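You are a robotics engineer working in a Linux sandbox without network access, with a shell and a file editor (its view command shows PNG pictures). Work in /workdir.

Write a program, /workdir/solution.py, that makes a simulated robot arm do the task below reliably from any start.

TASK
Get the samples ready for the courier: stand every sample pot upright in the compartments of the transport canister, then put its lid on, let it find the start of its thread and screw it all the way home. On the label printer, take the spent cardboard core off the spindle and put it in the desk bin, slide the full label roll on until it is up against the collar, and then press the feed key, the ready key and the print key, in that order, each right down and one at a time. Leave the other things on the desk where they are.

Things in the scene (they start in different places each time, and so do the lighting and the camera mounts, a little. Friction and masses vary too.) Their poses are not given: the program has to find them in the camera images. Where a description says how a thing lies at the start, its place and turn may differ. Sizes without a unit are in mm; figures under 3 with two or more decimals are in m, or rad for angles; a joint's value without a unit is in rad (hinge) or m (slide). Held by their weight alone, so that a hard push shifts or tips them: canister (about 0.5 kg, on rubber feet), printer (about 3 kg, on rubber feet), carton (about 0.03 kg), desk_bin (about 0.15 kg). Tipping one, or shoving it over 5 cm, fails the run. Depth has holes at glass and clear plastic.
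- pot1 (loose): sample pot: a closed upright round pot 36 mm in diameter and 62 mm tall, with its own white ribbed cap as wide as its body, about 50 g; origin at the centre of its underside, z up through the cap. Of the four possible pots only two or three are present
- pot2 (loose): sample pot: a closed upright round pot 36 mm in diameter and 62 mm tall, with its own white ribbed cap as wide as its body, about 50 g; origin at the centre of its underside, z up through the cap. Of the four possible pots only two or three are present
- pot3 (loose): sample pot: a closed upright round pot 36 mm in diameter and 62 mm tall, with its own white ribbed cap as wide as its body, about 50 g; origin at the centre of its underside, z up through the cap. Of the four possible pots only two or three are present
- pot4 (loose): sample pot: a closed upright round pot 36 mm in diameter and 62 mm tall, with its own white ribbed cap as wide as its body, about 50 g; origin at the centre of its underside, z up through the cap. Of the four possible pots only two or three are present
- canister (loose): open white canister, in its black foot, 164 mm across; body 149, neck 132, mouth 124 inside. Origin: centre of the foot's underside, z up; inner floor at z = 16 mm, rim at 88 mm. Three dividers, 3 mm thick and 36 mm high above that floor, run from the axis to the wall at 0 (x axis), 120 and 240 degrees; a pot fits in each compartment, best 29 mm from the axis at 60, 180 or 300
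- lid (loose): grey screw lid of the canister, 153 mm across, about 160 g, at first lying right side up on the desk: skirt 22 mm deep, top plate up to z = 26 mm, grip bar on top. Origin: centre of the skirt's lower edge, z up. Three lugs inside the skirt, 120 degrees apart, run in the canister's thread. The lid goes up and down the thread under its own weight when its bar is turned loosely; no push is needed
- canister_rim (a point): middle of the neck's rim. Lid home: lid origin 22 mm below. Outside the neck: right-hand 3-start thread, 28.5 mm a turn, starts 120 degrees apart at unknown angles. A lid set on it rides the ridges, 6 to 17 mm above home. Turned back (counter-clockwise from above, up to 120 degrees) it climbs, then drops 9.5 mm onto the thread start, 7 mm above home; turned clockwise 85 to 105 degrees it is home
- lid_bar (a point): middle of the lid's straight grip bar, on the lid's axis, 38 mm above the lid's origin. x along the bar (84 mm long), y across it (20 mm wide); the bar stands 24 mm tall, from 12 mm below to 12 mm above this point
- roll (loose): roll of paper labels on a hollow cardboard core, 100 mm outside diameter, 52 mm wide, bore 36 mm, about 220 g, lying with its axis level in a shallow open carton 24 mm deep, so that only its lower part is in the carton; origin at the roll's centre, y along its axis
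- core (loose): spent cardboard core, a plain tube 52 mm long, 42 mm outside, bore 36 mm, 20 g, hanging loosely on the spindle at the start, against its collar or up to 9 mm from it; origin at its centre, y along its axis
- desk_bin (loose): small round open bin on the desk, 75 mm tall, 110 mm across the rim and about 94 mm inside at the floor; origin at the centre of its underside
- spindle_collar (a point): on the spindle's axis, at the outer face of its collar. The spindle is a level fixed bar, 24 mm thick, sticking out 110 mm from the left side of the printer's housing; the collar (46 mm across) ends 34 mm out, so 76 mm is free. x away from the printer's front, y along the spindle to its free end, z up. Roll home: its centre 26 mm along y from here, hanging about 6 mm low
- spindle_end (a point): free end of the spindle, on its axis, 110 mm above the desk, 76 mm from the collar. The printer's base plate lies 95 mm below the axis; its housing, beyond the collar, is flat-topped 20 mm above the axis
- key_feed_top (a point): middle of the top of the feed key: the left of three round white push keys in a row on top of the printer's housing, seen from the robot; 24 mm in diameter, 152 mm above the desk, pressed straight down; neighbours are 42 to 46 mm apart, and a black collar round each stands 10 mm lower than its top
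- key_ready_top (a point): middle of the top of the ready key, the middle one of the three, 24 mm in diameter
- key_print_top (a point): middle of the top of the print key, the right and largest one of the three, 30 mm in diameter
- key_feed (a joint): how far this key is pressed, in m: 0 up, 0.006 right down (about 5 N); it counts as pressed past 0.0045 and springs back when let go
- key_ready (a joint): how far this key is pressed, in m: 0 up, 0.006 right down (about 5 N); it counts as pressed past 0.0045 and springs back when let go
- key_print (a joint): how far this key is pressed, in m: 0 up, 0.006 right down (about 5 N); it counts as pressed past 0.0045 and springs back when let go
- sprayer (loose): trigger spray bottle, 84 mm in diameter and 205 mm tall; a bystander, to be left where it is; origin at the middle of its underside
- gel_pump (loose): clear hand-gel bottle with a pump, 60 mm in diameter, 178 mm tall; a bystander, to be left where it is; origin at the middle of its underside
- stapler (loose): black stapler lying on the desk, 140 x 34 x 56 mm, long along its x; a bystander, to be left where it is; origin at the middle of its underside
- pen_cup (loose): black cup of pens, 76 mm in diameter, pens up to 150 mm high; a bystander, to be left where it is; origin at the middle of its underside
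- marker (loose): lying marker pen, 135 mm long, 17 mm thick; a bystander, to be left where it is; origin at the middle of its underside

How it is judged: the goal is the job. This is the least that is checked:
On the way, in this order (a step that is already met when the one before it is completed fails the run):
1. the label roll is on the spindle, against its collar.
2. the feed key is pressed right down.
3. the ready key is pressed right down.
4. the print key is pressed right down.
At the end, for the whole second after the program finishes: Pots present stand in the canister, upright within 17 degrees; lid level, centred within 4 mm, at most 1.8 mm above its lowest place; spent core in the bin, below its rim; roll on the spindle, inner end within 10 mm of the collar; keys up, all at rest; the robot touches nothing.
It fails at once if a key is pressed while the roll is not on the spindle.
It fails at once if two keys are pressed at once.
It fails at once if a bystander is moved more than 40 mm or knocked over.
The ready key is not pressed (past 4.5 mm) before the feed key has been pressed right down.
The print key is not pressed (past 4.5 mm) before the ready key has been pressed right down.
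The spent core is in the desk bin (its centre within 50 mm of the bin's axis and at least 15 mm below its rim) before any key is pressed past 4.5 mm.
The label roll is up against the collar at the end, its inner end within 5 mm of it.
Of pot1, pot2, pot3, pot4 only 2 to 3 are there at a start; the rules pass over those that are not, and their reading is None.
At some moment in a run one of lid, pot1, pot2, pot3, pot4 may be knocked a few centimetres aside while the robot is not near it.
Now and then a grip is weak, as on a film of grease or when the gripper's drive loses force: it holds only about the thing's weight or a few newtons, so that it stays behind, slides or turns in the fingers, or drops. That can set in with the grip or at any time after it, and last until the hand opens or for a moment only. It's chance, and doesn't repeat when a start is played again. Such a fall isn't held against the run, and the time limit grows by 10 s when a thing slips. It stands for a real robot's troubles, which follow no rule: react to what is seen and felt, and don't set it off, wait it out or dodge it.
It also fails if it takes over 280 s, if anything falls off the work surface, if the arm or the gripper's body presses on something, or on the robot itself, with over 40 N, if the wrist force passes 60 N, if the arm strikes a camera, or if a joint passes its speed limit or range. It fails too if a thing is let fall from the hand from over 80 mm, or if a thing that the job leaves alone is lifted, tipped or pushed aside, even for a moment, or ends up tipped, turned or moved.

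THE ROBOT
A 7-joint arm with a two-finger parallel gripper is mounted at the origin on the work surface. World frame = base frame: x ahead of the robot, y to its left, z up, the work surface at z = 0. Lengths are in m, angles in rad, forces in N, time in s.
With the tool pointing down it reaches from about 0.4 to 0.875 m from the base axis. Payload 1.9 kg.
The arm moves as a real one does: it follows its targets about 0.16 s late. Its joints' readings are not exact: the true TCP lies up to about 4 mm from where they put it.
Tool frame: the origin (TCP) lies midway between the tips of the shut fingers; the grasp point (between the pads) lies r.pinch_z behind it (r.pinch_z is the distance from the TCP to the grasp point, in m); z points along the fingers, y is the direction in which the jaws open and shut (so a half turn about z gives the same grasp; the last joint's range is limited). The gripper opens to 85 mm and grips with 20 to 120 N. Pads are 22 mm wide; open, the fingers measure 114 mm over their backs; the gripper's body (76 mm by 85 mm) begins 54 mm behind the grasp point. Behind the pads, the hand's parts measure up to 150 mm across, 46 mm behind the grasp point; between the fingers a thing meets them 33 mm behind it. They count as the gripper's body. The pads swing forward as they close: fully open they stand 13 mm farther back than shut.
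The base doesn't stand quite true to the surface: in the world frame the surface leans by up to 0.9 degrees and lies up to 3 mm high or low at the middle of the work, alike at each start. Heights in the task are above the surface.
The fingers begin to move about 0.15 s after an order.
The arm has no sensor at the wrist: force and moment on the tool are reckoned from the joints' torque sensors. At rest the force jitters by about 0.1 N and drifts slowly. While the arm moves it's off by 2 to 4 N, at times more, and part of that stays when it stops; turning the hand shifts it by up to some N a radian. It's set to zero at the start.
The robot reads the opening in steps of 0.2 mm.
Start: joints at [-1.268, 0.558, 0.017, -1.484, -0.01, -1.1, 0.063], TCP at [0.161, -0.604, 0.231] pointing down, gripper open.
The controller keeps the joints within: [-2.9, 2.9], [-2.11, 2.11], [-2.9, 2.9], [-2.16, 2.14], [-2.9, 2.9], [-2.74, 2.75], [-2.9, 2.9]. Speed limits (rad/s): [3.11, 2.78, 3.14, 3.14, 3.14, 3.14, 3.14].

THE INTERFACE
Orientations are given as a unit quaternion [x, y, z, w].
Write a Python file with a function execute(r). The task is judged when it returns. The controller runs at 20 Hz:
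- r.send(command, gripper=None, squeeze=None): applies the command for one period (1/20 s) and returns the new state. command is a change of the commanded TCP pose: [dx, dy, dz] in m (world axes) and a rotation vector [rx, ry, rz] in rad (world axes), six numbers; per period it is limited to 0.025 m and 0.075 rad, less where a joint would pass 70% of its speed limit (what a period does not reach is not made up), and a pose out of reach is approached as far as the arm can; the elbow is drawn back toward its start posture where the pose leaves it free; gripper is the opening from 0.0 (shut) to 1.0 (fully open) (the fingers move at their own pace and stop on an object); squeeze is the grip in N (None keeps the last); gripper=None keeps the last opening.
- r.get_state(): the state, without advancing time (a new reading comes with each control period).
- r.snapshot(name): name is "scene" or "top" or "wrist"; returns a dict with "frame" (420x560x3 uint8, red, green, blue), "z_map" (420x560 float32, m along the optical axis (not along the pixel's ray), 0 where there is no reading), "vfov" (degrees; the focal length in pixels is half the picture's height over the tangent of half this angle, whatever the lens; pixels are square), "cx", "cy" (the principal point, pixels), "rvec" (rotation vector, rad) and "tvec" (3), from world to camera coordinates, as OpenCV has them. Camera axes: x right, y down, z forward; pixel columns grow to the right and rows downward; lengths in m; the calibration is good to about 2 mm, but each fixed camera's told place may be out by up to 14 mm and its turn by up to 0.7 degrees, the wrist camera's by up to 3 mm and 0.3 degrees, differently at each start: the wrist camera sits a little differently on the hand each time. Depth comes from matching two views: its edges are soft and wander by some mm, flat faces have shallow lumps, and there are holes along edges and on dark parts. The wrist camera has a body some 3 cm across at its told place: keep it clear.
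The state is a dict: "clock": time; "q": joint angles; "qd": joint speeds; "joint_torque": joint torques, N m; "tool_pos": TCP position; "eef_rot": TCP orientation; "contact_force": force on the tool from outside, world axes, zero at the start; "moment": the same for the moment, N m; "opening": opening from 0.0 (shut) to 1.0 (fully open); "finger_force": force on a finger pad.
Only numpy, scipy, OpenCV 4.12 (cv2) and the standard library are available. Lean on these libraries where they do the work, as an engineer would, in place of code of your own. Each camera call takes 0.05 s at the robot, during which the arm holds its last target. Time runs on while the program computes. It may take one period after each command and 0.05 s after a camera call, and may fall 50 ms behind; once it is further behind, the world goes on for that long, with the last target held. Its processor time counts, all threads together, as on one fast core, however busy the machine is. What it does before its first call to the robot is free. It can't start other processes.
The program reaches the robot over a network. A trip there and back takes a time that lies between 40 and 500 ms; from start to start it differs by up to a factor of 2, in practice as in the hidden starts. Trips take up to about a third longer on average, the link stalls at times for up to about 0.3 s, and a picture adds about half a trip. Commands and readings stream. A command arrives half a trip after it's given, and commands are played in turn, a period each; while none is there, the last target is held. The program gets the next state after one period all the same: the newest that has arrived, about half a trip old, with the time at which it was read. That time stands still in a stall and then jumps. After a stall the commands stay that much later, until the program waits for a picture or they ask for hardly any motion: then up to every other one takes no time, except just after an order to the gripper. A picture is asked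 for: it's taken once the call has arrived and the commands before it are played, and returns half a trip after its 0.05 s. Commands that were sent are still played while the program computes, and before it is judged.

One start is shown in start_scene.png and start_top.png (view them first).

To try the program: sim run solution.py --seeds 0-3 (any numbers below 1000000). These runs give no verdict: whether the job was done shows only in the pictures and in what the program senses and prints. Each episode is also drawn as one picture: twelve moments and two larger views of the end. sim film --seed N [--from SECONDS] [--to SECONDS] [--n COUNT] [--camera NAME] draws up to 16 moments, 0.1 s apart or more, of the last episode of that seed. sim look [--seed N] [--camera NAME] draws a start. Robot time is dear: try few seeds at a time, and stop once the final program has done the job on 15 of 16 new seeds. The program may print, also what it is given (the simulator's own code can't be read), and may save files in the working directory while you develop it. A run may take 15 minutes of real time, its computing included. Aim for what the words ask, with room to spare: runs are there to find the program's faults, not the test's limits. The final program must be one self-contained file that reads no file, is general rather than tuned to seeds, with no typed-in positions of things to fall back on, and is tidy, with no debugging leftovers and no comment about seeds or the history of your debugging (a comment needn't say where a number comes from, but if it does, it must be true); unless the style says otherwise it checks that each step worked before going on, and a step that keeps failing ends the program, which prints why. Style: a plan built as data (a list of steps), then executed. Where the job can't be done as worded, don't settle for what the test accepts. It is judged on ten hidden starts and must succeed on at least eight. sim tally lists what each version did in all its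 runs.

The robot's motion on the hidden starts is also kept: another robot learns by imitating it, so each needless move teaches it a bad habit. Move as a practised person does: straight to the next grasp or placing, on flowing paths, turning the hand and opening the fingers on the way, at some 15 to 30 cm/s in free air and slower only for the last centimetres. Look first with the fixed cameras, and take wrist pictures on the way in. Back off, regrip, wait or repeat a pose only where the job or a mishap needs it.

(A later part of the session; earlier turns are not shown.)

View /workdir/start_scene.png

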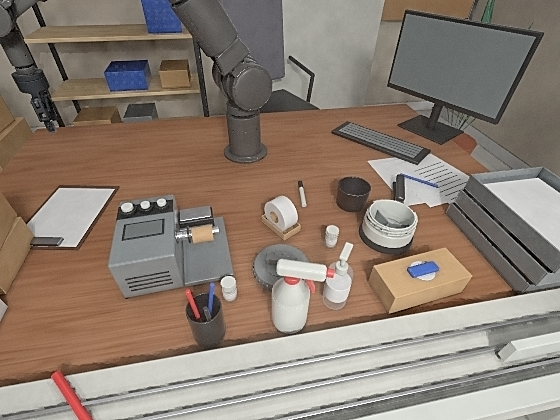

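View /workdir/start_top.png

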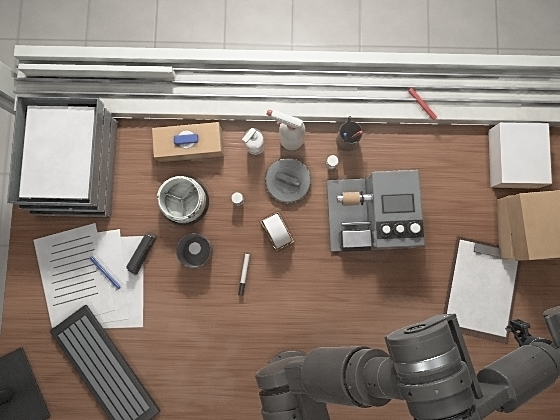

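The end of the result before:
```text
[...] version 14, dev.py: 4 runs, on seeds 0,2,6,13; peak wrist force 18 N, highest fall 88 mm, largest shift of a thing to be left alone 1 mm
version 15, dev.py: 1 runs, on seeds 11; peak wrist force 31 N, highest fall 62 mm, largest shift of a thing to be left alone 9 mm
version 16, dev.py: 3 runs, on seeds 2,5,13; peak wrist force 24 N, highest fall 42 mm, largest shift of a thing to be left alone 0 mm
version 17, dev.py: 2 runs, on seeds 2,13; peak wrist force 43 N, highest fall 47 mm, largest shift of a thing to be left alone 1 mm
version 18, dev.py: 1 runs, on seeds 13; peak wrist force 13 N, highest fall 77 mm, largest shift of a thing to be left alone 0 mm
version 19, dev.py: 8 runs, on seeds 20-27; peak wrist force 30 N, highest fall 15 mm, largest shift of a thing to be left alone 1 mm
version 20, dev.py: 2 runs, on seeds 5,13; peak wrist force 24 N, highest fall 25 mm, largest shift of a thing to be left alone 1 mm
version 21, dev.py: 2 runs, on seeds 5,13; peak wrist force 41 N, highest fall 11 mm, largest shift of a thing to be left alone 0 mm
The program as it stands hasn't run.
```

```bash
cd /workdir && sed -n 520,960p solution.py
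```

```bash
cd /workdir && sed -n 960,1440p solution.py
```

```text
def held_lid(view):
    """The held lid's origin in the tool frame, and the lean that levels it."""
    profile = between_jaws(view, 0.004, 0.03)[:, ::2]
    x, z = enough(profile[np.abs(profile[:, 0]) < 0.028], 100, "the lid's bar").T
    slope, top = np.polyfit(x, z, 1)
    along, down = local(profile, np.array([0, top]), np.arctan(slope))
    middle = np.percentile(along[np.abs(down) < 0.003], 99) - BAR_LENGTH / 2
    x, z = middle * heading(np.arctan(slope)) + LID_TOP * heading(np.arctan(slope) + np.pi / 2)
    return np.array([x, 0, top + z]), -np.arctan(slope) * (abs(slope) > 0.02)


def held_roll(view):
    """The held roll's centre in the tool frame."""
    x, z = fit_circle(between_jaws(view, 0.015, 0.035)[:, ::2], ROLL_RADIUS, [0, ROLL_GRIP])
    return np.array([x, 0, z])


# ---------------------------------------------------------------- room to move

def hand_boxes(jaw, load=None):
    """The hand as boxes: centre x, half length in x and in y, heights of underside and top over the TCP."""
    boxes = [(0, 0.012, jaw / 2 + 0.015, 0, 0.04), (0, 0.015, jaw / 2 + 0.032, 0.038, 0.07),
             (0, 0.02, jaw / 4 + 0.054, 0.06, 0.1), (0, 0.04, 0.044, 0.072, 0.15), (0.07, 0.032, 0.028, 0.125, 0.165),
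             (0, 0.05, 0.05, 0.15, 0.26), (0, 0.09, 0.11, 0.26, 0.38)]
    return np.array(boxes + ([load] if load else []))


def leaned(boxes, lean):
    """Narrow upright boxes that trace the edges of leaning ones."""
    if abs(lean) < 0.05:
        return boxes
    centre, half_x, half_y, bottom, top = boxes.T[..., None]
    x = centre + half_x * np.sign(lean) * np.array([-1, -0.5, 0, 0.5, 1, 1, 1, 1, 1])
    up = bottom + (top - bottom) * np.array([0, 0, 0, 0, 0, 0.25, 0.5, 0.75, 1])
    x, up = x * np.cos(lean) + up * np.sin(lean), up * np.cos(lean) - x * np.sin(lean)
    return np.dstack(np.broadcast_arrays(x, half_x / 4, half_y, up, up)).reshape(-1, 5)


class Obstacles:
    """Top points of the things on the desk, and the room they leave the hand."""

    def __init__(self, points):
        self.points = points

    def remove(self, xy, radius, below):
        self.points = self.points[(norm(self.points[:, :2] - xy[:2]) > radius) | (self.points[:, 2] > below)]

    def add(self, xy, radius, height):
        disc = np.mgrid[-radius:radius:0.006, -radius:radius:0.006].reshape(2, -1).T
        disc = disc[norm(disc) <= radius] + xy[:2]
        self.points = np.vstack([self.points, np.c_[disc, np.full(len(disc), height)]])

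    def heights(self, points, spread):
        """Height of the known things at or near these places."""
        grid = np.zeros(MAP_SHAPE)
        cells, inside = map_cells(self.points)
        np.maximum.at(grid, tuple(cells[inside].T), self.points[inside, 2])
        cells = map_cells(points.reshape(-1, points.shape[-1]))[0].clip(0, np.subtract(MAP_SHAPE, 1))
        return ndimage.maximum_filter(grid, spread)[tuple(cells.T)].reshape(points.shape[:-1])

    def gaps(self, p, boxes):
        """For each box and nearby point: their level distance, and the TCP height that clears the point."""
        centre, half_x, half_y, underside, _ = leaned(boxes, p[4]).T[..., None]
        x, y = local(self.points, p, p[3])
        y, z = local(np.c_[y, self.points[:, 2]], np.array([0, p[2]]), p[5])
        near = (np.abs(y) < 0.125) & (x > (centre - half_x).min() - 0.03) & (x < (centre + half_x).max() + 0.03)
        level = corner_distance(np.abs(x[near] - centre) - half_x, np.abs(y[near]) - half_y)
        return level, p[2] + z[near] - underside

    def clearance(self, p, boxes):
        level, height = self.gaps(p, boxes)
        return corner_distance(level, p[2] - height).min(initial=0.1)

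    def choose(self, poses, boxes, effort, ample=0.024):
        """Of the given poses, one that the wrist can take, that leaves room and costs little effort."""
        poses = [np.r_[p[:3], wrist_yaw(p, p[3]), p[4:]] for p in poses]
        best, least = None, np.inf
        for p in sorted((p for p in poses if abs(p[3] - bearing(p)) + 0.6 * abs(p[4]) <= WRIST_RANGE), key=effort):
            if effort(p) >= least:
                break
            cost = effort(p) + 50 * max(0, 1 - self.clearance(p, boxes) / ample) ** 3
            if cost < least:
                best, least = p, cost
        return best

    def arch(self, line, boxes, margin=0.022):
        """The lowest arch over a row of poses that clears everything beneath it."""
        line, berth, needed = line.copy(), np.full(len(line), 0.8 * margin), []
        for end in line[[0, -1]]:
            berth = np.minimum(berth, 0.8 * max(self.clearance(end, boxes), 0.008) + 0.2 * norm(line[:, :2] - end[:2]))
        for p, width in zip(line, berth):
            level, height = self.gaps(p, boxes)
            needed.append(height[level < width].max(initial=-1) + margin)
        line[:, 2] = np.maximum(line[:, 2], np.where(berth < 0.8 * margin, ndimage.maximum_filter1d(needed, 3), needed))
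        hull = []
        for i in range(len(line)):
            while len(hull) > 1 and line[hull[-1], 2] <= np.interp(hull[-1], [hull[-2], i], line[[hull[-2], i], 2]):
                hull.pop()
            hull.append(i)
        line[:, 2] = np.interp(range(len(line)), hull, line[hull, 2])
        return line

    def route(self, start, goal, boxes):
        """Waypoints straight to the goal and over what is in the way, or round it if that is shorter."""
        count = int(max(norm(goal[:2] - start[:2]) / 0.015, norm(goal[3:] - start[3:]) / 0.15)) + 2
        line = np.linspace(start, goal, count)
        ways = [self.arch(line, boxes)]
        climb = ways[0][:, 2] - max(start[2], goal[2], 0.12)
        if climb.max() > 0.05 and norm(goal[:2] - start[:2]) > 0.12:
            bow = np.interp(range(count), [0, np.clip(climb.argmax() + 1, 3, count - 4), count - 1], [0, 1, 0])
            side = np.outer(bow, pose(heading(bearing(goal - start) + np.pi / 2), 0, 0))
            wider = boxes + [0, 0.01, 0.01, 0, 0]
            ways += [self.arch(line + reach * side, wider) for reach in (-0.13, -0.06, 0.06, 0.13)
                     if np.all(np.abs(norm((line + reach * side)[:, :2]) - 0.6) < 0.2)]
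        way = min(ways, key=lambda way: norm(np.diff(np.vstack([start, way, goal])[:, :3], axis=0)).sum() + way[:, 2].max())
        return [*way, goal]


# ---------------------------------------------------------------- the arm

def trajectory(waypoints, speed=FREE_SPEED, blend=0.018, first=0.1, lead=0.0, last=0.1, taper=4):
    """One pose per period along the waypoints, corners rounded over about `blend`.

    The speed is at most `first` over the opening stretch `lead`, and tapers to `last` at the end.
    """
    scale = np.r_[1, 1, 1, TURN_RADIUS * np.array([1, 2, 2])]
    corners = np.array(waypoints) * scale
    marks = np.r_[0, np.cumsum(norm(np.diff(corners, axis=0)))]
    if marks[-1] < 1e-4:
        return np.array(waypoints[-1:])
    s = np.linspace(0, marks[-1], int(marks[-1] / 0.001) + 20)
    path = np.column_stack([np.interp(s, marks, column) for column in corners.T])
    sigma = min(blend / s[1], len(s) / 5)
    pad = int(4 * sigma) + 1
    path = np.pad(path, ((pad, pad), (0, 0)), "reflect", reflect_type="odd")
    path = ndimage.gaussian_filter1d(path, sigma, axis=0)[pad:-pad]
    ds = np.maximum(norm(np.diff(path, axis=0)), 1e-9)
    s = np.r_[0, np.cumsum(ds)]
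    bend = norm(np.gradient(np.gradient(path, s, axis=0), s, axis=0))
    v = np.minimum(speed, np.sqrt(ACCELERATION / (bend + 1e-6)))
    v = np.minimum(v, np.minimum(first + 5 * (s - lead).clip(0), last + taper * (s[-1] - s)))
    v[[0, -1]] = 0
    gain = 2 * ACCELERATION * s
    v = np.sqrt(np.minimum(np.minimum.accumulate(v ** 2 - gain) + gain,
                           np.minimum.accumulate((v ** 2 + gain)[::-1])[::-1] - gain).clip(0))
    t = np.r_[0, np.cumsum(2 * ds / (v[1:] + v[:-1]))]
    ticks = np.linspace(0, t[-1], int(np.ceil(t[-1] / PERIOD)) + 1)[1:]
    return np.column_stack([np.interp(ticks, t, column) for column in path.T]) / scale


class Arm:
    """Streams poses to the robot, watching the force on the hand and the grip."""

    def __init__(self, robot):
        self.robot = robot
        self.mount = calibrate_wrist(robot.snapshot("wrist"), robot.get_state())
        self.state = robot.get_state()
        self.pose = self.measured
        self.jaw, self.squeeze, self.firm = JAW_MAX, SOFT_GRIP, SOFT_GRIP
        self.rest = self.force
        self.held = self.gripped_at = self.last_felt = None

    @property
    def opening(self):
        return self.state["opening"] * JAW_MAX

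    @property
    def force(self):
        return np.array(self.state["contact_force"])

    @property
    def measured(self):
        position = np.array(self.state["tool_pos"])
        yaw, lean, cant = (inward_tilt(position).inv() * Rotation.from_quat(self.state["eef_rot"])).as_euler("ZYX")
        return np.r_[position, wrist_yaw(position, yaw), lean, wrap(cant - np.pi)]

    def look(self):
        return View(self.robot.snapshot("wrist"), self.mount)

    def command(self, target):
        old, new = (inward_tilt(p) * orientation(p) for p in (self.pose, target))
        turn = (new * old.inv()).as_rotvec()
        self.state = self.robot.send(np.r_[target[:3] - self.pose[:3], turn], self.jaw / JAW_MAX, self.squeeze)
        self.pose = np.array(target)

    def wait(self, seconds, until=lambda: False):
        for _ in range(round(seconds / PERIOD)):
            if until():
                return True
            self.command(self.pose)
        return until()

    def settle(self, within=0.002):
        return self.wait(0.7, lambda: norm(self.measured[:3] - self.pose[:3]) < within)

    def make_up(self):
        """Finish a move that the controller cut short."""
        for _ in range(2):
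            if self.wait(2.0, lambda: np.all(np.abs(self.measured - self.pose) < np.repeat([0.003, 0.04], 3))):
                return
            goal, self.pose = self.pose, self.measured
            self.move(goal, speed=0.1)

    def move(self, *waypoints, jaw=None, limit=18, until=None, centred=False, **pace):
        """Follow the waypoints; True if `until` ended the move early.

        The jaws are set on the way. `centred` steers out the sideways drift of a turn on the spot.
        """
        path = trajectory([self.pose, *waypoints], **pace)
        trim = np.zeros(6)
        for i, target in enumerate(path):
            if jaw is not None and i >= len(path) // 4:
                self.jaw = jaw
            if centred:
                trim[:2] = np.clip(trim[:2] + 0.1 * (target - self.measured)[:2], -0.007, 0.007)
            step = target + trim - self.pose
            self.command(target + trim)
            if until and until():
                return True
            self.watch_force(step, limit)
            if self.held:
                self.watch_grip(step)
        return False

    def watch_force(self, step, limit):
        push = self.force - self.rest
        self.rest += push.clip(-0.45, 0.45)
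        if -push @ step[:3] > limit * max(norm(step[:3]), 1e-4) or norm(push) > 42:
            self.give_way(0.003 * push / norm(push))
            raise Mishap("the hand met something")

    def watch_grip(self, step):
        if norm(self.measured[:3] - self.gripped_at[:3]) > 0.006:
            self.squeeze = self.firm
        if self.state["finger_force"] > 0.5:
            self.last_felt = self.measured
        elif abs(self.opening - self.held) > 0.003:
            if step[2] < -0.7 * norm(step[:3]):
                self.give_way(np.zeros(3))
            else:
                for share in (0.8, 0.6, 0.4, 0.2):
                    self.command(self.pose + share * step)
            self.held = None
            raise Mishap("it slipped out of the fingers")

    def give_way(self, offset):
        """Take the target back at once to where the hand really is."""
        target = np.r_[self.measured[:3] + offset, self.pose[3:]]
        for p in np.linspace(self.pose, target, int(norm(target - self.pose) / 0.022) + 2)[1:]:
            self.command(p)
        self.wait(0.3)

    def grip(self, width, squeeze):
        """Close gently and ease upward, as the pads push forward when they squeeze; the full squeeze follows lift-off.

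        A grip that feels weak is taken afresh.
        """
        self.jaw, self.squeeze, self.firm = 0.0, SOFT_GRIP, squeeze
        self.wait(0.1)
        self.command(backed(self.pose, 0.0015))
        for _ in range(3):
            self.jaw = 0.0
            self.wait(1.2, lambda: self.opening < width + 0.002)
            firm = self.wait(0.4, lambda: self.state["finger_force"] > 0.7 * SOFT_GRIP or self.opening < 0.5 * width)
            if abs(self.opening - width) > 0.005:
                raise Mishap(f"the fingers closed to {self.opening * 1000:.0f} mm, not {width * 1000:.0f} mm")
            if firm:
                self.held, self.gripped_at, self.last_felt = width, self.pose, self.pose
                return
            self.release(width + 0.016)
        raise Mishap("the grip stays weak")

    def release(self, jaw):
        self.jaw, self.held = jaw, None
        self.wait(1.2, lambda: self.opening > jaw - 0.004)


# ---------------------------------------------------------------- the job

# A thing as found: where it is, the grasp (None if it already is where it belongs) and the opening for it.
# If it must first be set aside: the hand's lean and the thing's height then, and the lean to leave room for.
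Found = namedtuple("Found", "place grasp jaw aside", defaults=(None, None, None))


class Job:
    """What is known of the desk, and the actions that work on it."""

    def __init__(self, robot):
        view = self.view = View(robot.snapshot("top"))
        self.robot, self.map, self.arm = robot, DeskMap(view), Arm(robot)
        self.parked = self.arm.pose
        self.canister, self.divider = self.map.canister()
        self.lid, self.bar = self.map.lid()
        self.roll, self.roll_heading = self.map.roll()
        self.bin = self.map.bin()
        self.keys = self.map.keys()
        self.core = self.map.core(self.keys[0])
        self.spindle = bearing(self.keys[0] - self.keys[2])
        self.collar = np.r_[self.core - 0.03 * heading(self.spindle), SPINDLE_HEIGHT]
        pots = enough(self.map.pots([(self.canister, 0.085), (self.roll, 0.05), (self.lid, 0.075)]), 2, "the pots")
        self.pots = sorted(pots, key=lambda xy: norm(xy - self.parked[:2]))
        self.room = Obstacles(self.map.obstacles())
        self.from_map = [self.canister, self.lid, self.roll, self.bin, self.keys, self.core, self.collar, *self.pots]
        self.map_offset = np.zeros(2)
        self.shift_map(-view.plane[:2] * view.eye[2])
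        self.realign = True
        self.disturbed = self.righting = self.spindle_measured = False
        self.dropped_at = None
        self.filled = []
        self.canister_z = self.lid_rise = self.key_rest = self.clear_z = 0.0
        self.key_depth = KEY_TRAVEL

    # ---- shared moves

    def shift_map(self, offset):
        for place in (*self.from_map, self.room.points):
            place[..., :2] += offset - self.map_offset
        self.map_offset = offset

    def look(self):
        """A wrist picture; the first one in a part of the desk also lines the map up."""
        view = self.view = self.arm.look()
        if self.realign:
            self.shift_map(self.map.offset_to(view, view.smooth & (view.in_tool[..., 2] > 0.05)))
            self.realign = False
        return view

    def travel(self, goal, *onward, leave=(), load=None, jaw=None, **pace):
        """In one motion: out through `leave`, over the obstacles to the goal, and on."""
        arm = self.arm
        boxes = hand_boxes(max(arm.opening, jaw or 0), load)
        arm.move(*leave, *self.room.route([arm.pose, *leave][-1], goal, boxes), *onward, jaw=jaw, **pace)

    def best_grasp(self, room, *options):
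        """The handiest grasp, and its opening, from the first (grasps, opening, least clearance) option with room."""
        for grasps, jaw, least in options:
            boxes = hand_boxes(jaw)
            grasp = room.choose(grasps, boxes, lambda p: abs(p[3] - self.arm.pose[3]) + 8 * norm(p[4:]), 0.016)
            if grasp is not None and room.clearance(grasp, boxes) > least:
                return grasp, jaw
        raise Mishap("there is no room for the hand")

    def room_around(self, view, centre, axis, radius, length):
        """The obstacles round a cylinder that is to be taken: what the wrist sees, and the map's tall things."""
        seen = view.points[::3, ::3][(view.free & (view.height > 0.012))[::3, ::3]]
        seen = seen[cylinder_distance(seen, centre, axis, radius, length) > 0.006]
        return Obstacles(np.vstack([thin(seen, 2500), self.room.points[self.room.points[:, 2] > 0.118]]))

    def unknown(self, view):
        """Pixels that stand above everything on the map."""
        return view.valid & (view.height > self.room.heights(view.points, 3) + 0.008)

    def reach(self, what, find, hover, jaw, also=()):
        """Come over a thing, measure it and go down round it. `also`: where else it may have got to."""
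        arm, found = self.arm, None
        if self.dropped_at is None or norm(self.dropped_at - hover[:2]) < 0.04:
            self.travel(hover, jaw=jaw)
            found = find(self.look())
            if found and self.disturbed and norm(found.place[:2] - hover[:2]) > 0.015:
                found = self.confirm(find, found)
        found = found or self.search(what, find, [*also, hover[:2]])
        self.dropped_at = None
        if found.grasp is None:
            return found
        if not REACH[0] - 0.12 < norm(found.grasp[:2]) < REACH[1]:
            raise Mishap(f"{what} is out of reach")
        self.clear_z = found.grasp[2] + 0.06
        change, tight = found.grasp - arm.pose, found.jaw not in (None, jaw)
        pace = dict(speed=0.15, blend=0.01, last=0.03, limit=12)
        if tight or norm(found.grasp[4:]) > 0.1:
            self.travel(backed(found.grasp, 0.06) if abs(found.grasp[5]) > 0.1 else found.grasp + 0.05 * UP,
                        jaw=found.jaw or jaw)
            arm.make_up()
            arm.move(found.grasp, **dict(pace, speed=0.05))
        elif norm(change[:2]) > 0.025 or norm(change[3:]) > 0.4 or arm.jaw != jaw:
            self.travel(found.grasp + 0.065 * UP, found.grasp, jaw=jaw, **pace)
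        else:
            arm.move(found.grasp + 0.05 * UP, found.grasp, **pace)
        return found

    def confirm(self, find, found):
        """Look again from close above, until the thing is seen to lie still."""
        for _ in range(4):
            if found is None or found.grasp is None:
                return found
            self.travel(pose(found.place, found.grasp[2] + 0.11, found.grasp[3]))
            before, found = found, find(self.look())
            if found and norm(found.place - before.place) < 0.004:
                return found
        return None

    def search(self, what, find, places):
        """Look for a lost thing where it fell, at its usual places, then wherever the top camera sees a change."""
        def changes():
            self.travel(self.parked)
            self.arm.settle(0.01)
            plan = DeskMap(View(self.robot.snapshot("top")))
            xy = plan.xy + self.map_offset
            new = plan.seen & plan.band(self.room.heights(xy, 5) + 0.015, 0.18) & (norm(xy) > 0.3) & (norm(xy) < 0.9)
            new &= ndimage.maximum_filter(plan.height, 21) < 0.26
            parts = regions(ndimage.binary_closing(new, iterations=3), 25)
            yield from (xy[part].mean(axis=0) for part in sorted(parts, key=np.sum, reverse=True)[:4])

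        usual = []
        for xy in ([] if self.dropped_at is None else [self.dropped_at]) + list(places):
            if all(norm(xy - other) > 0.07 for other in usual):
                usual.append(xy)
        for xy in chain(usual, changes()):
            xy = xy * np.clip(norm(xy), REACH[0], REACH[1] - 0.06) / norm(xy)
            yaw = bearing(xy) + np.clip(self.arm.pose[3] - bearing(xy), -2, 2)
            self.travel(pose(xy, 0.23, yaw), jaw=JAW_MAX)
            self.arm.release(JAW_MAX)
            found = self.confirm(find, find(self.look()))
            if found:
                return found
        raise Mishap(f"cannot find {what}")

    def set_aside(self, found, size):
        """Set an awkwardly held thing down on a free spot, turned so that it can be taken well; gives the spot."""
        arm, (lean, height, next_lean) = self.arm, found.aside
        self.righting = True
        offset = orientation(arm.pose).inv().apply(arm.pose[:3] - found.place)
        half_y = size + abs(offset[1])
        spots = [shifted(pose(xy, self.view.desk(xy) + height, bearing(xy) + side * np.pi / 2, lean), offset)
                 for radius in np.arange(0.39, 0.7, 0.04) for xy in radius * heading(np.arange(-0.8, 0.7, 0.08)).T
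                 for side in (-1, 1)]
        boxes = hand_boxes(found.jaw, (0, size + 0.01, half_y + 0.015, -0.04, 0)) + [0, 0.015, 0, 0, 0]
        spot = self.room.choose(spots + next_lean * LEAN, boxes,
                                lambda p: 8 * norm(p[:2] - arm.pose[:2]) + abs(p[3] - arm.pose[3]), 0.012)
        if self.room.clearance(spot, boxes) < 0:
            raise Mishap("there is no free spot on the desk")
        spot = spot - next_lean * LEAN
        self.travel(spot + 0.04 * UP, leave=[arm.pose + 0.07 * UP], load=(0, size, half_y, -size - 0.01, size),
                    first=0.05, speed=0.24)
        arm.make_up()
        arm.move(spot + 0.005 * UP, last=0.015)
        self.touch(spot, 0.008, 4)
        arm.release(found.jaw)
        # From a steep lean draw out level, or a finger hooks the thing.
        out = arm.pose - pose(0.04 * heading(spot[3]), 0, 0) if lean < -MAX_LEAN else backed(arm.pose, 0.03)
        arm.move(out, out + 0.07 * UP, speed=0.08, blend=0.005)
```

```text
        arm.move(out, out + 0.07 * UP, speed=0.08, blend=0.005)
        self.righting, arm.last_felt = False, None
        return shifted(spot, -offset)[:2]

    def touch(self, goal, speed, force):
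        """Creep toward a pose until something resists with this force; True if it did."""
        arm = self.arm
        direction, rest = (goal - arm.pose)[:3] / norm((goal - arm.pose)[:3]), arm.rest.copy()
        return arm.move(goal, speed=speed, limit=30, until=lambda: (rest - arm.force) @ direction > force)

    def recover(self):
        """After a mishap: keep a thing that is still held the right way up, else free the hand."""
        arm = self.arm
        self.disturbed = True
        if not arm.settle(0.005):
            arm.pose = arm.measured
        if arm.held and arm.state["finger_force"] > 0.5 and abs(arm.opening - arm.held) < 0.005:
            if not self.righting:
                return
            self.touch(pose(arm.pose, 0.01, *arm.pose[3:]), 0.015, 5)
        if arm.last_felt is not None:
            self.dropped_at = arm.last_felt[:2]
        arm.held = arm.last_felt = None
        self.righting = False
        if arm.opening > 0.015 and arm.jaw == 0:
            arm.release(min(arm.opening + 0.012, JAW_MAX))
        if arm.pose[2] < self.clear_z - 0.005:
            arm.move(backed(arm.pose, 0.02), pose(backed(arm.pose, 0.02), max(self.clear_z, arm.pose[2] + 0.02), *arm.pose[3:]))

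    def finish_step(self):
        self.disturbed, self.dropped_at, self.arm.last_felt = False, None, None

    # ---- pots

    def slot_pose(self, lean=0.0):
        """Where a pot's origin goes in a free compartment: jaws along the wall, any lean toward the middle."""
        angles = [a for a in self.divider + np.radians([60, 180, 300]) if self.is_free(a)]
        middle = bearing(self.canister)

        def turning_left(yaw, free, count):
            """Least turning of the wrist for the other pots and then the lid."""
            if not count or not free:
                return abs(yaw - middle - SCREW_START)
            return min(abs(then - yaw) + turning_left(then, [b for b in free if b != a], count - 1)
                       for a in free for then in wrist_yaw(self.canister, np.array([a, a + np.pi])))

        def effort(p):
            others = [a for a in angles if abs(wrap(a - bearing(p[:2] - self.canister))) > 1]
            return 1.2 * abs(p[3] - self.arm.pose[3]) + turning_left(p[3], others, len(self.pots) - 1)

        poses = [pose(self.canister + SLOT_RADIUS * heading(a), self.canister_z + CAN_FLOOR + POT_GRIP, a + turn)
                 for a in enough(angles, 1, "a free compartment")
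                 for turn in ((0, np.pi) if abs(lean) < 0.1 else (np.pi * (lean > 0),))]
        for p in poses:
            p[3] = bearing(p) + np.clip(wrap(p[3] - bearing(p)), 0.01 - WRIST_RANGE, WRIST_RANGE - 0.01)
        return self.room.choose(poses, hand_boxes(0)[2:], effort) - POT_GRIP * UP

    def is_free(self, angle):
        return all(abs(wrap(angle - taken)) > np.pi / 3 for taken in self.filled)

    @staticmethod
    def pot_grasps(foot, yaw, leans):
        """Ways to take a standing pot by its cap; leaning keeps the hand off a tall neighbour."""
        return [pose(foot[:2] - 0.012 * np.sin(lean) * heading(yaw + turn), foot[2] + POT_GRIP, yaw + turn, lean)
                for turn in ANY_TURN for lean in leans]

    def count_pot_in(self, view):
        """True, and noted, if one more pot stands in the canister."""
        inside = [xy - self.canister for xy in standing_pots(view, CAN_FLOOR) if norm(xy - self.canister) < 0.058]
        slots = [bearing(d) - wrap(bearing(d) - self.divider - np.pi / 3, 2 * np.pi / 3) for d in inside]
        new = [a for a in slots if self.is_free(a)]
        if new:
            self.filled.append(new[0])
            self.pots.pop(0)
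        return bool(new)

    def find_pot(self, view):
        if self.disturbed and self.count_pot_in(view):
            return Found(self.canister)
        standing = [np.r_[xy, view.desk(xy) + floor + POT_HEIGHT / 2] for floor in (0, BASE_PLATE)
                    for xy in standing_pots(view, floor) if norm(xy - self.canister) > 0.08
                    and all(norm(xy - other) > 0.015 for other in self.pots[1:])]
        standing.sort(key=lambda centre: norm(centre[:2] - self.pots[0]))
        if standing:
            centre = standing[0]
            room = self.room_around(view, centre, UP[:3], POT_RADIUS, POT_HEIGHT)
            grasps = partial(self.pot_grasps, centre - POT_HEIGHT / 2 * UP[:3], self.arm.pose[3])
            grasp, jaw = self.best_grasp(room, (grasps([0]), POT_JAW, 0.009),
                                         (grasps(np.linspace(-SLOT_LEAN, SLOT_LEAN, 5)), TIGHT_JAW, 0.005),
                                         (grasps([-0.7, -0.5, 0.5, 0.7]), TIGHT_JAW, 0))
            return Found(centre, grasp, jaw, (grasp[4], POT_HEIGHT / 2, 0) if abs(grasp[4]) > SLOT_LEAN else None)
        for centre, axis in fallen_pots(view):
            tilt, cap = np.arccos(axis[2]), centre + 0.012 * axis
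            leaning = [backed(pose(cap, cap[2], bearing(side * axis), side * lean), -0.009)
                       for side in (1, -1) for lean in np.arange(max(tilt - MAX_LEAN, 0) + 0.01, MAX_LEAN, 0.15)]
            plain = [backed(pose(at, at[2], bearing(side * axis), 0, cant), -0.007)
                     for at in centre + np.outer([0, -0.018, 0.018], axis) for side in (1, -1) for cant in (0, -0.25, 0.25)]
            grasp, jaw = self.best_grasp(self.room_around(view, centre, axis, POT_RADIUS, POT_HEIGHT),
                                         (leaning, POT_JAW, 0.008), (leaning, TIGHT_JAW, 0.004),
                                         (plain, TIGHT_JAW, 0.001), (plain + leaning, TIGHT_JAW - 0.006, -0.004))
            upright = grasp[4] - tilt * np.sign(heading(grasp[3]) @ axis[:2])
            if grasp[5] == 0 and abs(upright) <= MAX_LEAN:
                return Found(centre, grasp, jaw, (upright, POT_HEIGHT / 2, 0))
            return Found(centre, grasp, jaw, (upright - np.sign(upright) * np.pi / 2, POT_RADIUS, -0.6 * np.sign(upright)))
        return None

    def pick_pot(self, regrips=3):
        if not regrips:
            raise Mishap("the pot will not stand up")
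        arm, xy = self.arm, self.pots[0]
        self.room.remove(xy, 0.028, 0.08)
        yaws = np.array([arm.pose[3], self.slot_pose()[3]])
        low = self.room.choose(self.pot_grasps(np.r_[xy, 0], 0, [0, -SLOT_LEAN, SLOT_LEAN]), hand_boxes(TIGHT_JAW),
                               lambda p: np.sum(np.abs(p[3] - yaws) ** 1.3) + 50 * abs(p[4]))
        hover = low + (0.115 if self.realign else 0.085) * UP
        found = self.reach("the pot", self.find_pot, hover, POT_JAW, also=[self.canister] * self.disturbed)
        if found.grasp is None:
            return
        self.pots[0] = found.place[:2]
        arm.grip(2 * POT_RADIUS, 25 if found.aside is None else 50)
        if found.aside is not None:
            self.pots[0] = self.set_aside(found, 0.04)
            self.pick_pot(regrips - 1)

    def place_pot(self):
        arm = self.arm
        if not arm.held:
            return
        lean = arm.gripped_at[4]
        self.travel(self.slot_pose(lean) + (CAN_RIM - CAN_FLOOR + POT_GRIP + 0.024) * UP + lean * LEAN,
                    leave=[arm.pose + 0.07 * UP], load=(0, POT_RADIUS, POT_RADIUS, -POT_GRIP, 0), first=0.05)
        self.realign = not self.filled and not self.disturbed
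        view = self.look()
        self.canister = measure_rim(view, self.canister)
        self.canister_z = view.desk(self.canister)
        if not self.filled:
            self.divider = measure_divider(view, self.canister)
        slot, (origin, lean) = self.slot_pose(lean), held_pot(view, lean)
        stand = shifted(pose(slot, slot[2] + 0.002, slot[3], lean), -origin)
        arm.move(stand + 0.07 * UP, stand, blend=0.008, speed=0.13, last=0.025, limit=10)
        arm.settle(0.005)
        arm.release(0.046)
        arm.move(stand + 0.06 * UP, pose(stand, 0.14, stand[3]), blend=0.008)
        if not self.count_pot_in(self.look()):
            raise Mishap("the pot does not stand in its compartment")

    # ---- lid

    def lid_hold(self, rise, yaw):
        return pose(self.canister, self.canister_z + LID_HOME + rise + LID_GRIP, yaw)

    def lid_is_seated(self, origin, tilt):
        return (norm(origin[:2] - self.canister) < 0.02 and tilt < 0.04
                and -0.004 < origin[2] - self.canister_z - LID_HOME < THREAD_CREST + 0.0025)

    def find_lid(self, view):
        lid = measure_lid(view)
        if lid is None:
            return None
        origin, frame, angle = lid
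        grasps = []
        for turn in (0, np.pi):
            yaw, lean, cant = (Rotation.from_matrix(frame) * Rotation.from_euler("z", angle + turn)).as_euler("ZYX")
            tilt = (lean, cant) if np.hypot(lean, cant) > 0.04 else (0, 0)
            grasps.append(backed(pose(origin, origin[2], yaw, *tilt), LID_GRIP))
        if not self.lid_is_seated(origin, np.arccos(frame[2, 2])):
            room = self.room_around(view, origin + frame[:, 2] * LID_TOP / 2, frame[:, 2], LID_RADIUS, LID_TOP)
            return Found(origin, *self.best_grasp(room, (grasps, LID_JAW, 0)))
        best = bearing(origin) + (1.2 if origin[2] - self.canister_z - LID_HOME < THREAD_FOUND else -1.0)
        return Found(origin, self.room.choose(grasps, hand_boxes(LID_JAW)[2:], lambda p: abs(p[3] - best)))

    def pick_lid(self):
        arm = self.arm
        self.room.remove(self.lid, LID_RADIUS + 0.008, 0.056)
        yaws = np.array([arm.pose[3], bearing(self.canister) + SCREW_START])
        low = self.room.choose([pose(self.lid, LID_GRIP, self.bar + turn) for turn in (0, np.pi)], hand_boxes(LID_JAW),
                               lambda p: np.sum(np.abs(p[3] - yaws)))
        on_canister = norm(self.lid - self.canister) < 0.15
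        found = self.reach("the lid", self.find_lid, low + (0.17 if on_canister else 0.1) * UP, LID_JAW)
        self.lid, self.bar = found.place[:2], found.grasp[3]
        if self.lid_is_seated(found.place, norm(found.grasp[4:])):
            self.canister, arm.jaw = self.lid, LOOSE_JAW
        else:
            arm.grip(BAR_WIDTH, 35)

    def place_lid(self):
        arm = self.arm
        if not arm.held:
            return
        yaw = bearing(self.canister) + SCREW_START
        carry = dict(load=(0, 0.07, 0.07, -LID_GRIP, 0), first=0.05, last=0.05)
        leave = [arm.pose + (0.04 + 0.07 * np.sin(norm(arm.pose[4:]))) * UP]
        if self.disturbed and norm(self.lid - self.canister) < 0.165:
            self.travel(shifted(self.lid_hold(0.075, yaw), [-0.08, 0, 0]), leave=leave, **carry)
            self.canister, leave = measure_rim(self.look(), self.canister), []
        self.travel(self.lid_hold(THREAD_CREST + 0.028, yaw), leave=leave, **carry)
        self.lid, self.clear_z = self.canister, arm.pose[2] + 0.01
        origin, lean = held_lid(self.look())
        seat = shifted(pose(self.canister, self.canister_z + LID_HOME + THREAD_CREST, yaw, lean), -origin)
        arm.move(seat + 0.018 * UP, seat, speed=0.06, blend=0.004, last=0.01, limit=10)
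        arm.settle(0.003)
        arm.release(LOOSE_JAW)
        self.bar = yaw

    def lid_is_level(self):
        """Measure the lid on the neck. It tilts a little while only some of its lugs have dropped."""
        rise, tilt = measure_plate(self.look(), self.canister)
        if tilt > 0.11 or rise > THREAD_CREST + 0.0025:
            raise Mishap("the lid sits askew on the neck")
        self.lid_rise = rise if tilt < 0.03 else min(rise + 0.05 * tilt, THREAD_CREST)
        return tilt < 0.03

    def turn_lid(self, angle, overrun=0.0, **options):
        """Turn the lid with loose jaws, the hand keeping a little ahead of it along the thread."""
        arm, sense = self.arm, np.sign(angle)
        meet = self.bar + sense * LOOSE_PLAY
        stop, end = np.clip([meet + angle, meet + angle + sense * overrun],
                            bearing(self.canister) - WRIST_RANGE, bearing(self.canister) + WRIST_RANGE)
        rise = self.lid_rise + (stop - meet) * THREAD_LEAD + sense * 0.0015
        arm.move(self.lid_hold(self.lid_rise + 0.001, meet - sense * 0.2), self.lid_hold(rise, stop),
                 self.lid_hold(rise, end), speed=0.25, blend=0.004, centred=True, limit=35, **options)
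        self.bar = arm.pose[3] - sense * LOOSE_PLAY

    def find_thread(self):
        """Turn the lid back until it drops onto the start of its thread."""
        if self.lid_is_level() and self.lid_rise < THREAD_FOUND:
            return
        for _ in range(2):
            self.turn_lid(max(THREAD_CREST - self.lid_rise, 0) / THREAD_LEAD + 0.25)
            if self.lid_is_level() and self.lid_rise < THREAD_FOUND + 0.002:
                return
        raise Mishap("the lid did not drop into its thread")

    def screw_lid_home(self):
        arm = self.arm
        home = self.bar - LOOSE_PLAY - self.lid_rise / THREAD_LEAD
        self.turn_lid(-max(self.lid_rise, 0.001) / THREAD_LEAD, overrun=0.35, last=0.03, taper=1.5,
                      until=lambda: arm.measured[3] < home and arm.state["finger_force"] > 6)
        eased = pose(arm.pose, arm.pose[2] + 0.002, arm.measured[3] + 0.1)
        arm.jaw = LID_JAW
        arm.move(eased, eased + 0.045 * UP, blend=0.006)
        if not self.lid_is_level() or self.lid_rise > 0.001:
            raise Mishap(f"the lid is still {self.lid_rise * 1000:.1f} mm above home")
        self.room.add(self.canister, LID_RADIUS, LID_HOME + LID_PLATE)
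        self.room.add(self.canister, BAR_LENGTH / 2, LID_HOME + LID_TOP)

    # ---- core

    def on_spindle(self, out, z, yaw):
        return pose(self.collar[:2] + out * heading(self.spindle), self.collar[2] + z, yaw)

    def hangs_on_spindle(self, centre):
        out, across = local(centre, self.collar, self.spindle)
        return 0 < out < SPINDLE_FREE + 0.028 and np.hypot(across, centre[2] + SAG - self.collar[2]) < 0.012

    def core_is_in_bin(self, view):
        return len(view.around(view.band(0.025, 0.06) & view.brown, self.bin, 0.043)) > 150

    def find_core(self, view):
        if self.disturbed and self.core_is_in_bin(view):
            return Found(self.bin)
        if not self.spindle_measured:
            self.collar, self.spindle = measure_spindle(view, self.collar, self.spindle)
            self.spindle_measured = True
        card = view.brown & view.valid & (view.in_tool[..., 2] > 0.006)
        out, across = local(view.points[card & view.band(0.112, 0.13)], self.collar, self.spindle)
        out = out[(np.abs(across) < 0.015) & (out > -0.003) & (out < 0.11)]
        if len(out) > 300:
            grasp = self.on_spindle(np.percentile(out, [3, 97]).mean(), -SAG - CORE_GRIP, self.spindle - np.pi)
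            return Found((grasp + CORE_GRIP * UP)[:3], grasp)
        for centre, axis in cylinders(view, card & self.unknown(view), (CORE_RADIUS + BORE_RADIUS) / 2, CORE_LENGTH, 300):
            if abs(axis[2]) > 0.8:
                grasps = [pose(centre, centre[2], yaw) for yaw in ANY_TURN]
            else:
                grasps = [backed(pose(centre, centre[2], bearing(side * axis), lean, cant), -0.008) for side in (1, -1)
                          for lean, cant in ((0, 0), (-0.3, 0), (0.3, 0), (-0.6, 0), (0.6, 0), (0, -0.25), (0, 0.25))]
            room = self.room_around(view, centre, axis, CORE_RADIUS, CORE_LENGTH)
            return Found(centre, *self.best_grasp(room, (grasps, CORE_JAW, 0.008), (grasps, CORE_JAW - 0.012, -0.002)))
        return None

    def pick_core(self):
        self.realign = not self.disturbed
        found = self.reach("the core", self.find_core, pose(self.core, 0.18, self.spindle - np.pi), CORE_JAW, also=[self.bin])
        if found.grasp is not None:
            self.core = found.place[:2]
            self.arm.grip(2 * CORE_RADIUS, SOFT_GRIP)

    def bin_core(self):
        arm, jaw = self.arm, 0.052
        if not arm.held:
            return
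        load = (0, CORE_LENGTH / 2, CORE_RADIUS, -CORE_LENGTH / 2, 0.03)
        leave, pace = [backed(arm.pose, 0.05)], {}
        if self.hangs_on_spindle((arm.pose + CORE_GRIP * UP)[:3]):
            off = self.on_spindle(SPINDLE_FREE + CORE_LENGTH / 2 + 0.014, -CORE_GRIP, arm.pose[3])
            leave, pace = [pose(arm.pose, off[2], off[3]), off], dict(blend=0.006, lead=norm(off - arm.pose))
        low = self.room.choose([pose(self.bin, 0.036, arm.pose[3] + turn) for turn in ANY_TURN], hand_boxes(jaw)[2:],
                               lambda p: abs(p[3] - arm.pose[3]) ** 1.3 + abs(p[3] - wrap(self.roll_heading, np.pi)) ** 1.3)
        self.travel(low + 0.09 * UP, leave=leave, load=load, **pace)
        view = self.look()
        rim = enough(view.around(view.band(BIN_RIM - 0.008, BIN_RIM + 0.004), self.bin, 0.075), 60, "the bin")
        self.bin = fit_circle(rim[:, :2], BIN_RADIUS, self.bin)
        low = pose(self.bin, view.desk(self.bin) + low[2], low[3])
        arm.move(low + 0.065 * UP, low, blend=0.008, speed=0.15, last=0.05, limit=10)
        arm.release(jaw)
        arm.move(low + 0.085 * UP)
        if not self.core_is_in_bin(self.look()):
            raise Mishap("the core is not in the bin")

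    # ---- roll

    def rolls(self, view):
        mask = view.free & view.grey & (view.height > 0.028) & (norm(view.points[..., :2] - self.canister) > 0.084)
        out, across = local(view.points, self.collar, self.spindle)
        printer = (out < SPINDLE_FREE + 0.005) & (out > -0.22) & (across > -0.1) & (across < 0.17)
        mask &= ~printer | (out > -0.002) & (view.height > 0.128)
        if self.disturbed:
            mask &= printer | self.unknown(view)
        else:
            mask &= norm(view.points[..., :2] - self.roll) < 0.085
        return cylinders(view, mask, ROLL_RADIUS, ROLL_WIDTH - 2 * SOFT_EDGE, 1500)

    def find_roll(self, view):
        for centre, axis in self.rolls(view):
            if self.hangs_on_spindle(centre):
                return Found(centre, pose(centre, self.collar[2] + ROLL_GRIP, self.spindle - np.pi / 2))
            room = self.room_around(view, centre, axis, ROLL_RADIUS, ROLL_WIDTH)
            if abs(axis[2]) < 0.7:
                axis = axis * np.sign(axis[:2] @ heading(bearing(centre) + np.pi / 2))
                cant = np.arcsin(axis[2]) * (abs(axis[2]) > 0.06)
                yaw = wrist_yaw(centre, bearing(axis) - np.pi / 2)
                grasps = [backed(pose(centre, centre[2], yaw, lean, cant), ROLL_GRIP) for lean in (0, -0.3, 0.3)]
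                return Found(centre, *self.best_grasp(room, (grasps[:1], ROLL_JAW, 0.003), (grasps, 0.064, -0.004)))
            # It lies on a flat face: take its wall, with one finger in the bore.
            face, lean = Rotation.align_vectors([axis * np.sign(axis[2])], [UP[:3]])[0], 0.26
            grasps = [shifted(np.r_[centre, (face * Rotation.from_euler("z", yaw)).as_euler("ZYX")],
                              [0, side * (ROLL_RADIUS + BORE_RADIUS) / 2, -0.02]) for yaw in ANY_TURN[::2] for side in (-1, 1)]
            grasps = [backed(grasp + lean * LEAN, -0.009) for grasp in grasps]
            return Found(centre, *self.best_grasp(room, (grasps, WALL_JAW, 0)), (lean - np.pi / 2, ROLL_RADIUS + 0.002, 0))
        return None

    def pick_roll(self, regrips=2):
        if not regrips:
            raise Mishap("the roll will not stand up")
        if not self.disturbed:
            self.room.remove(self.roll, 0.062, 0.115)
            self.room.add(self.roll, 0.06, CARTON_DEPTH)
        high = norm(self.roll - self.collar[:2]) < SPINDLE_FREE + 0.06
        hover = pose(self.roll, 0.21 if high else 0.16, wrap(self.roll_heading, np.pi))
        found = self.reach("the roll", self.find_roll, hover, ROLL_JAW)
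        self.roll, self.roll_heading = found.place[:2], found.grasp[3]
        if found.aside is None:
            self.arm.grip(ROLL_WIDTH, 50)
        else:
            self.arm.grip(ROLL_RADIUS - BORE_RADIUS + 0.002, 80)
            self.roll = self.set_aside(found, ROLL_RADIUS)
            self.roll_heading = self.arm.pose[3] + np.pi / 2
            self.pick_roll(regrips - 1)

    def bring_roll(self, ready):
        """Carry the roll to just off the spindle's end, swinging in from where there is room."""
        arm = self.arm
        load = (0, ROLL_RADIUS, ROLL_WIDTH / 2, -ROLL_GRIP - ROLL_RADIUS, 0)
        beyond = local(self.room.points, self.collar, self.spindle)[0] > SPINDLE_FREE + 0.015
        entries = [shifted(ready, [-back, -out, 0]) for back, out in ((0, 0.03), (0.03, 0.02), (0.06, 0.018), (0.09, 0.018))]
        entry = Obstacles(self.room.points[beyond]).choose(entries, hand_boxes(ROLL_WIDTH, load), lambda p: 10 * norm(p - ready))
        self.travel(entry, ready, leave=[arm.pose + 0.045 * UP], load=load, blend=0.012, first=0.05, last=0.03)

    def slide_roll_on(self):
        arm, yaw = self.arm, self.spindle - np.pi / 2
        ready = self.on_spindle(SPINDLE_FREE + ROLL_WIDTH / 2 + 0.008, ROLL_GRIP, yaw)
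        self.clear_z = ready[2] + 0.05
        if self.hangs_on_spindle(backed(arm.pose, -ROLL_GRIP)[:3]):
            centre = np.array([0, 0, ROLL_GRIP + SAG])
        else:
            if norm(ready - arm.pose) > 0.025:
                self.bring_roll(ready)
            view = self.look()
            self.collar = measure_bar(view, self.collar[:2], self.spindle, 0.015, 0.06)
            centre = held_roll(view)

        def at(out):
            return shifted(self.on_spindle(out, 0, yaw), -centre)

        lined_up = at(local(arm.pose, self.collar, self.spindle)[0])
        if norm(lined_up - arm.pose) > 0.004:
            arm.move(lined_up)
            arm.settle()
        try:
            arm.move(lined_up, at(ROLL_WIDTH / 2 + 0.002), blend=0.002, speed=0.09, first=0.035, lead=0.014, last=0.025, limit=12)
        except Mishap:
            if arm.held:
                arm.move(lined_up, speed=0.06)
            raise
        self.touch(at(ROLL_WIDTH / 2 - 0.006), 0.012, 5)
        self.roll, self.roll_heading = arm.pose[:2], yaw
        arm.release(0.068)
        arm.move(at(ROLL_WIDTH / 2) + 0.06 * UP)

    def check_roll_home(self):
        view = self.look()
        self.collar, _ = measure_spindle(view, self.collar, self.spindle)
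        hanging = enough([centre for centre, _ in self.rolls(view) if self.hangs_on_spindle(centre)], 1, "the roll on the spindle")
        crown = view.around(view.band(0.14, 0.165) & view.free, hanging[0][:2], ROLL_RADIUS)
        gap = np.percentile(local(crown, self.collar, self.spindle)[0], [1, 99]).mean() - ROLL_WIDTH / 2
        if gap > 0.0032:
            raise Mishap(f"the roll is {gap * 1000:.0f} mm short of the collar")
        self.room.add(hanging[0], ROLL_RADIUS, hanging[0][2] + ROLL_RADIUS)

    # ---- keys

    def find_keys(self):
        self.travel(shifted(pose(self.keys[0], 0.2, self.spindle - np.pi / 2), [-0.008, 0, 0]), jaw=0.0)
        view = self.look()
        self.key_rest = self.arm.rest[2]
        tops = [np.r_[outline(top)[0], np.median(top[:, 2])]
                for top in view.blobs(view.free & view.band(KEY_TOP - 0.004, KEY_TOP + 0.006) & view.grey, 300)
                if 0.018 < outline(top)[2] and outline(top)[1] < 0.036]
        self.keys = np.array([enough([top for top in tops if norm(top[:2] - key[:2]) < 0.02], 1, "the keys")[0]
                              for key in self.keys])

    def press_key(self, index):
        """Press with the shut fingers until the key is felt to hit its stop."""
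        arm = self.arm
        top = pose(self.keys[index], self.keys[index][2], arm.pose[3])

        def at_stop():
            depth, force = top[2] - arm.measured[2], arm.force[2] - self.key_rest
            return depth > KEY_TRAVEL - 0.0008 and force > 8 or depth > KEY_TRAVEL - 0.003 and force > 15

        clear = pose(arm.pose, max(arm.pose[2], top[2] + 0.018), top[3])
        arm.move(clear, top + 0.018 * UP, top - self.key_depth * UP, speed=0.15, blend=0.004, last=0.015, limit=25)
        if not arm.move(top - (KEY_TRAVEL + 0.006) * UP, speed=0.004, limit=30, until=at_stop):
            raise Mishap("the key's stop was not felt")
        self.key_depth = top[2] - arm.measured[2] + 0.0005

    def withdraw(self):
        self.arm.move(self.arm.pose + 0.05 * UP)
        self.arm.settle(0.005)


# `pick` fetches the step's thing; a new try leaves it out if the thing is still in the hand.
Step = namedtuple("Step", "name pick actions")


def make_plan(job):
    return [
        *(Step(f"stand pot {n + 1} in the canister", job.pick_pot, [job.place_pot]) for n in range(len(job.pots))),
        Step("screw the lid on", job.pick_lid, [job.place_lid, job.find_thread, job.screw_lid_home]),
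        Step("put the spent core in the bin", job.pick_core, [job.bin_core]),
        Step("slide the roll onto the spindle", job.pick_roll, [job.slide_roll_on, job.check_roll_home]),
        Step("press the feed key", None, [job.find_keys, partial(job.press_key, 0)]),
        Step("press the ready key", None, [partial(job.press_key, 1)]),
        Step("press the print key", None, [partial(job.press_key, 2)]),
        Step("lift the hand clear", None, [job.withdraw]),
    ]


def carry_out(step, job):
    for attempt in range(TRIES):
        try:
            if attempt:
                job.recover()
            if step.pick and not job.arm.held:
                step.pick()
            for action in step.actions:
                action()
        except Mishap as mishap:
            reason = mishap
            print(f"{job.arm.state['clock']:5.1f} s  {step.name}: {mishap}")
        else:
            job.finish_step()
            print(f"{job.arm.state['clock']:5.1f} s  {step.name}: done")
            return
    raise Mishap(f"could not {step.name} in {TRIES} tries: {reason}")


def execute(r):
    try:
        job = Job(r)
        for step in make_plan(job):
```

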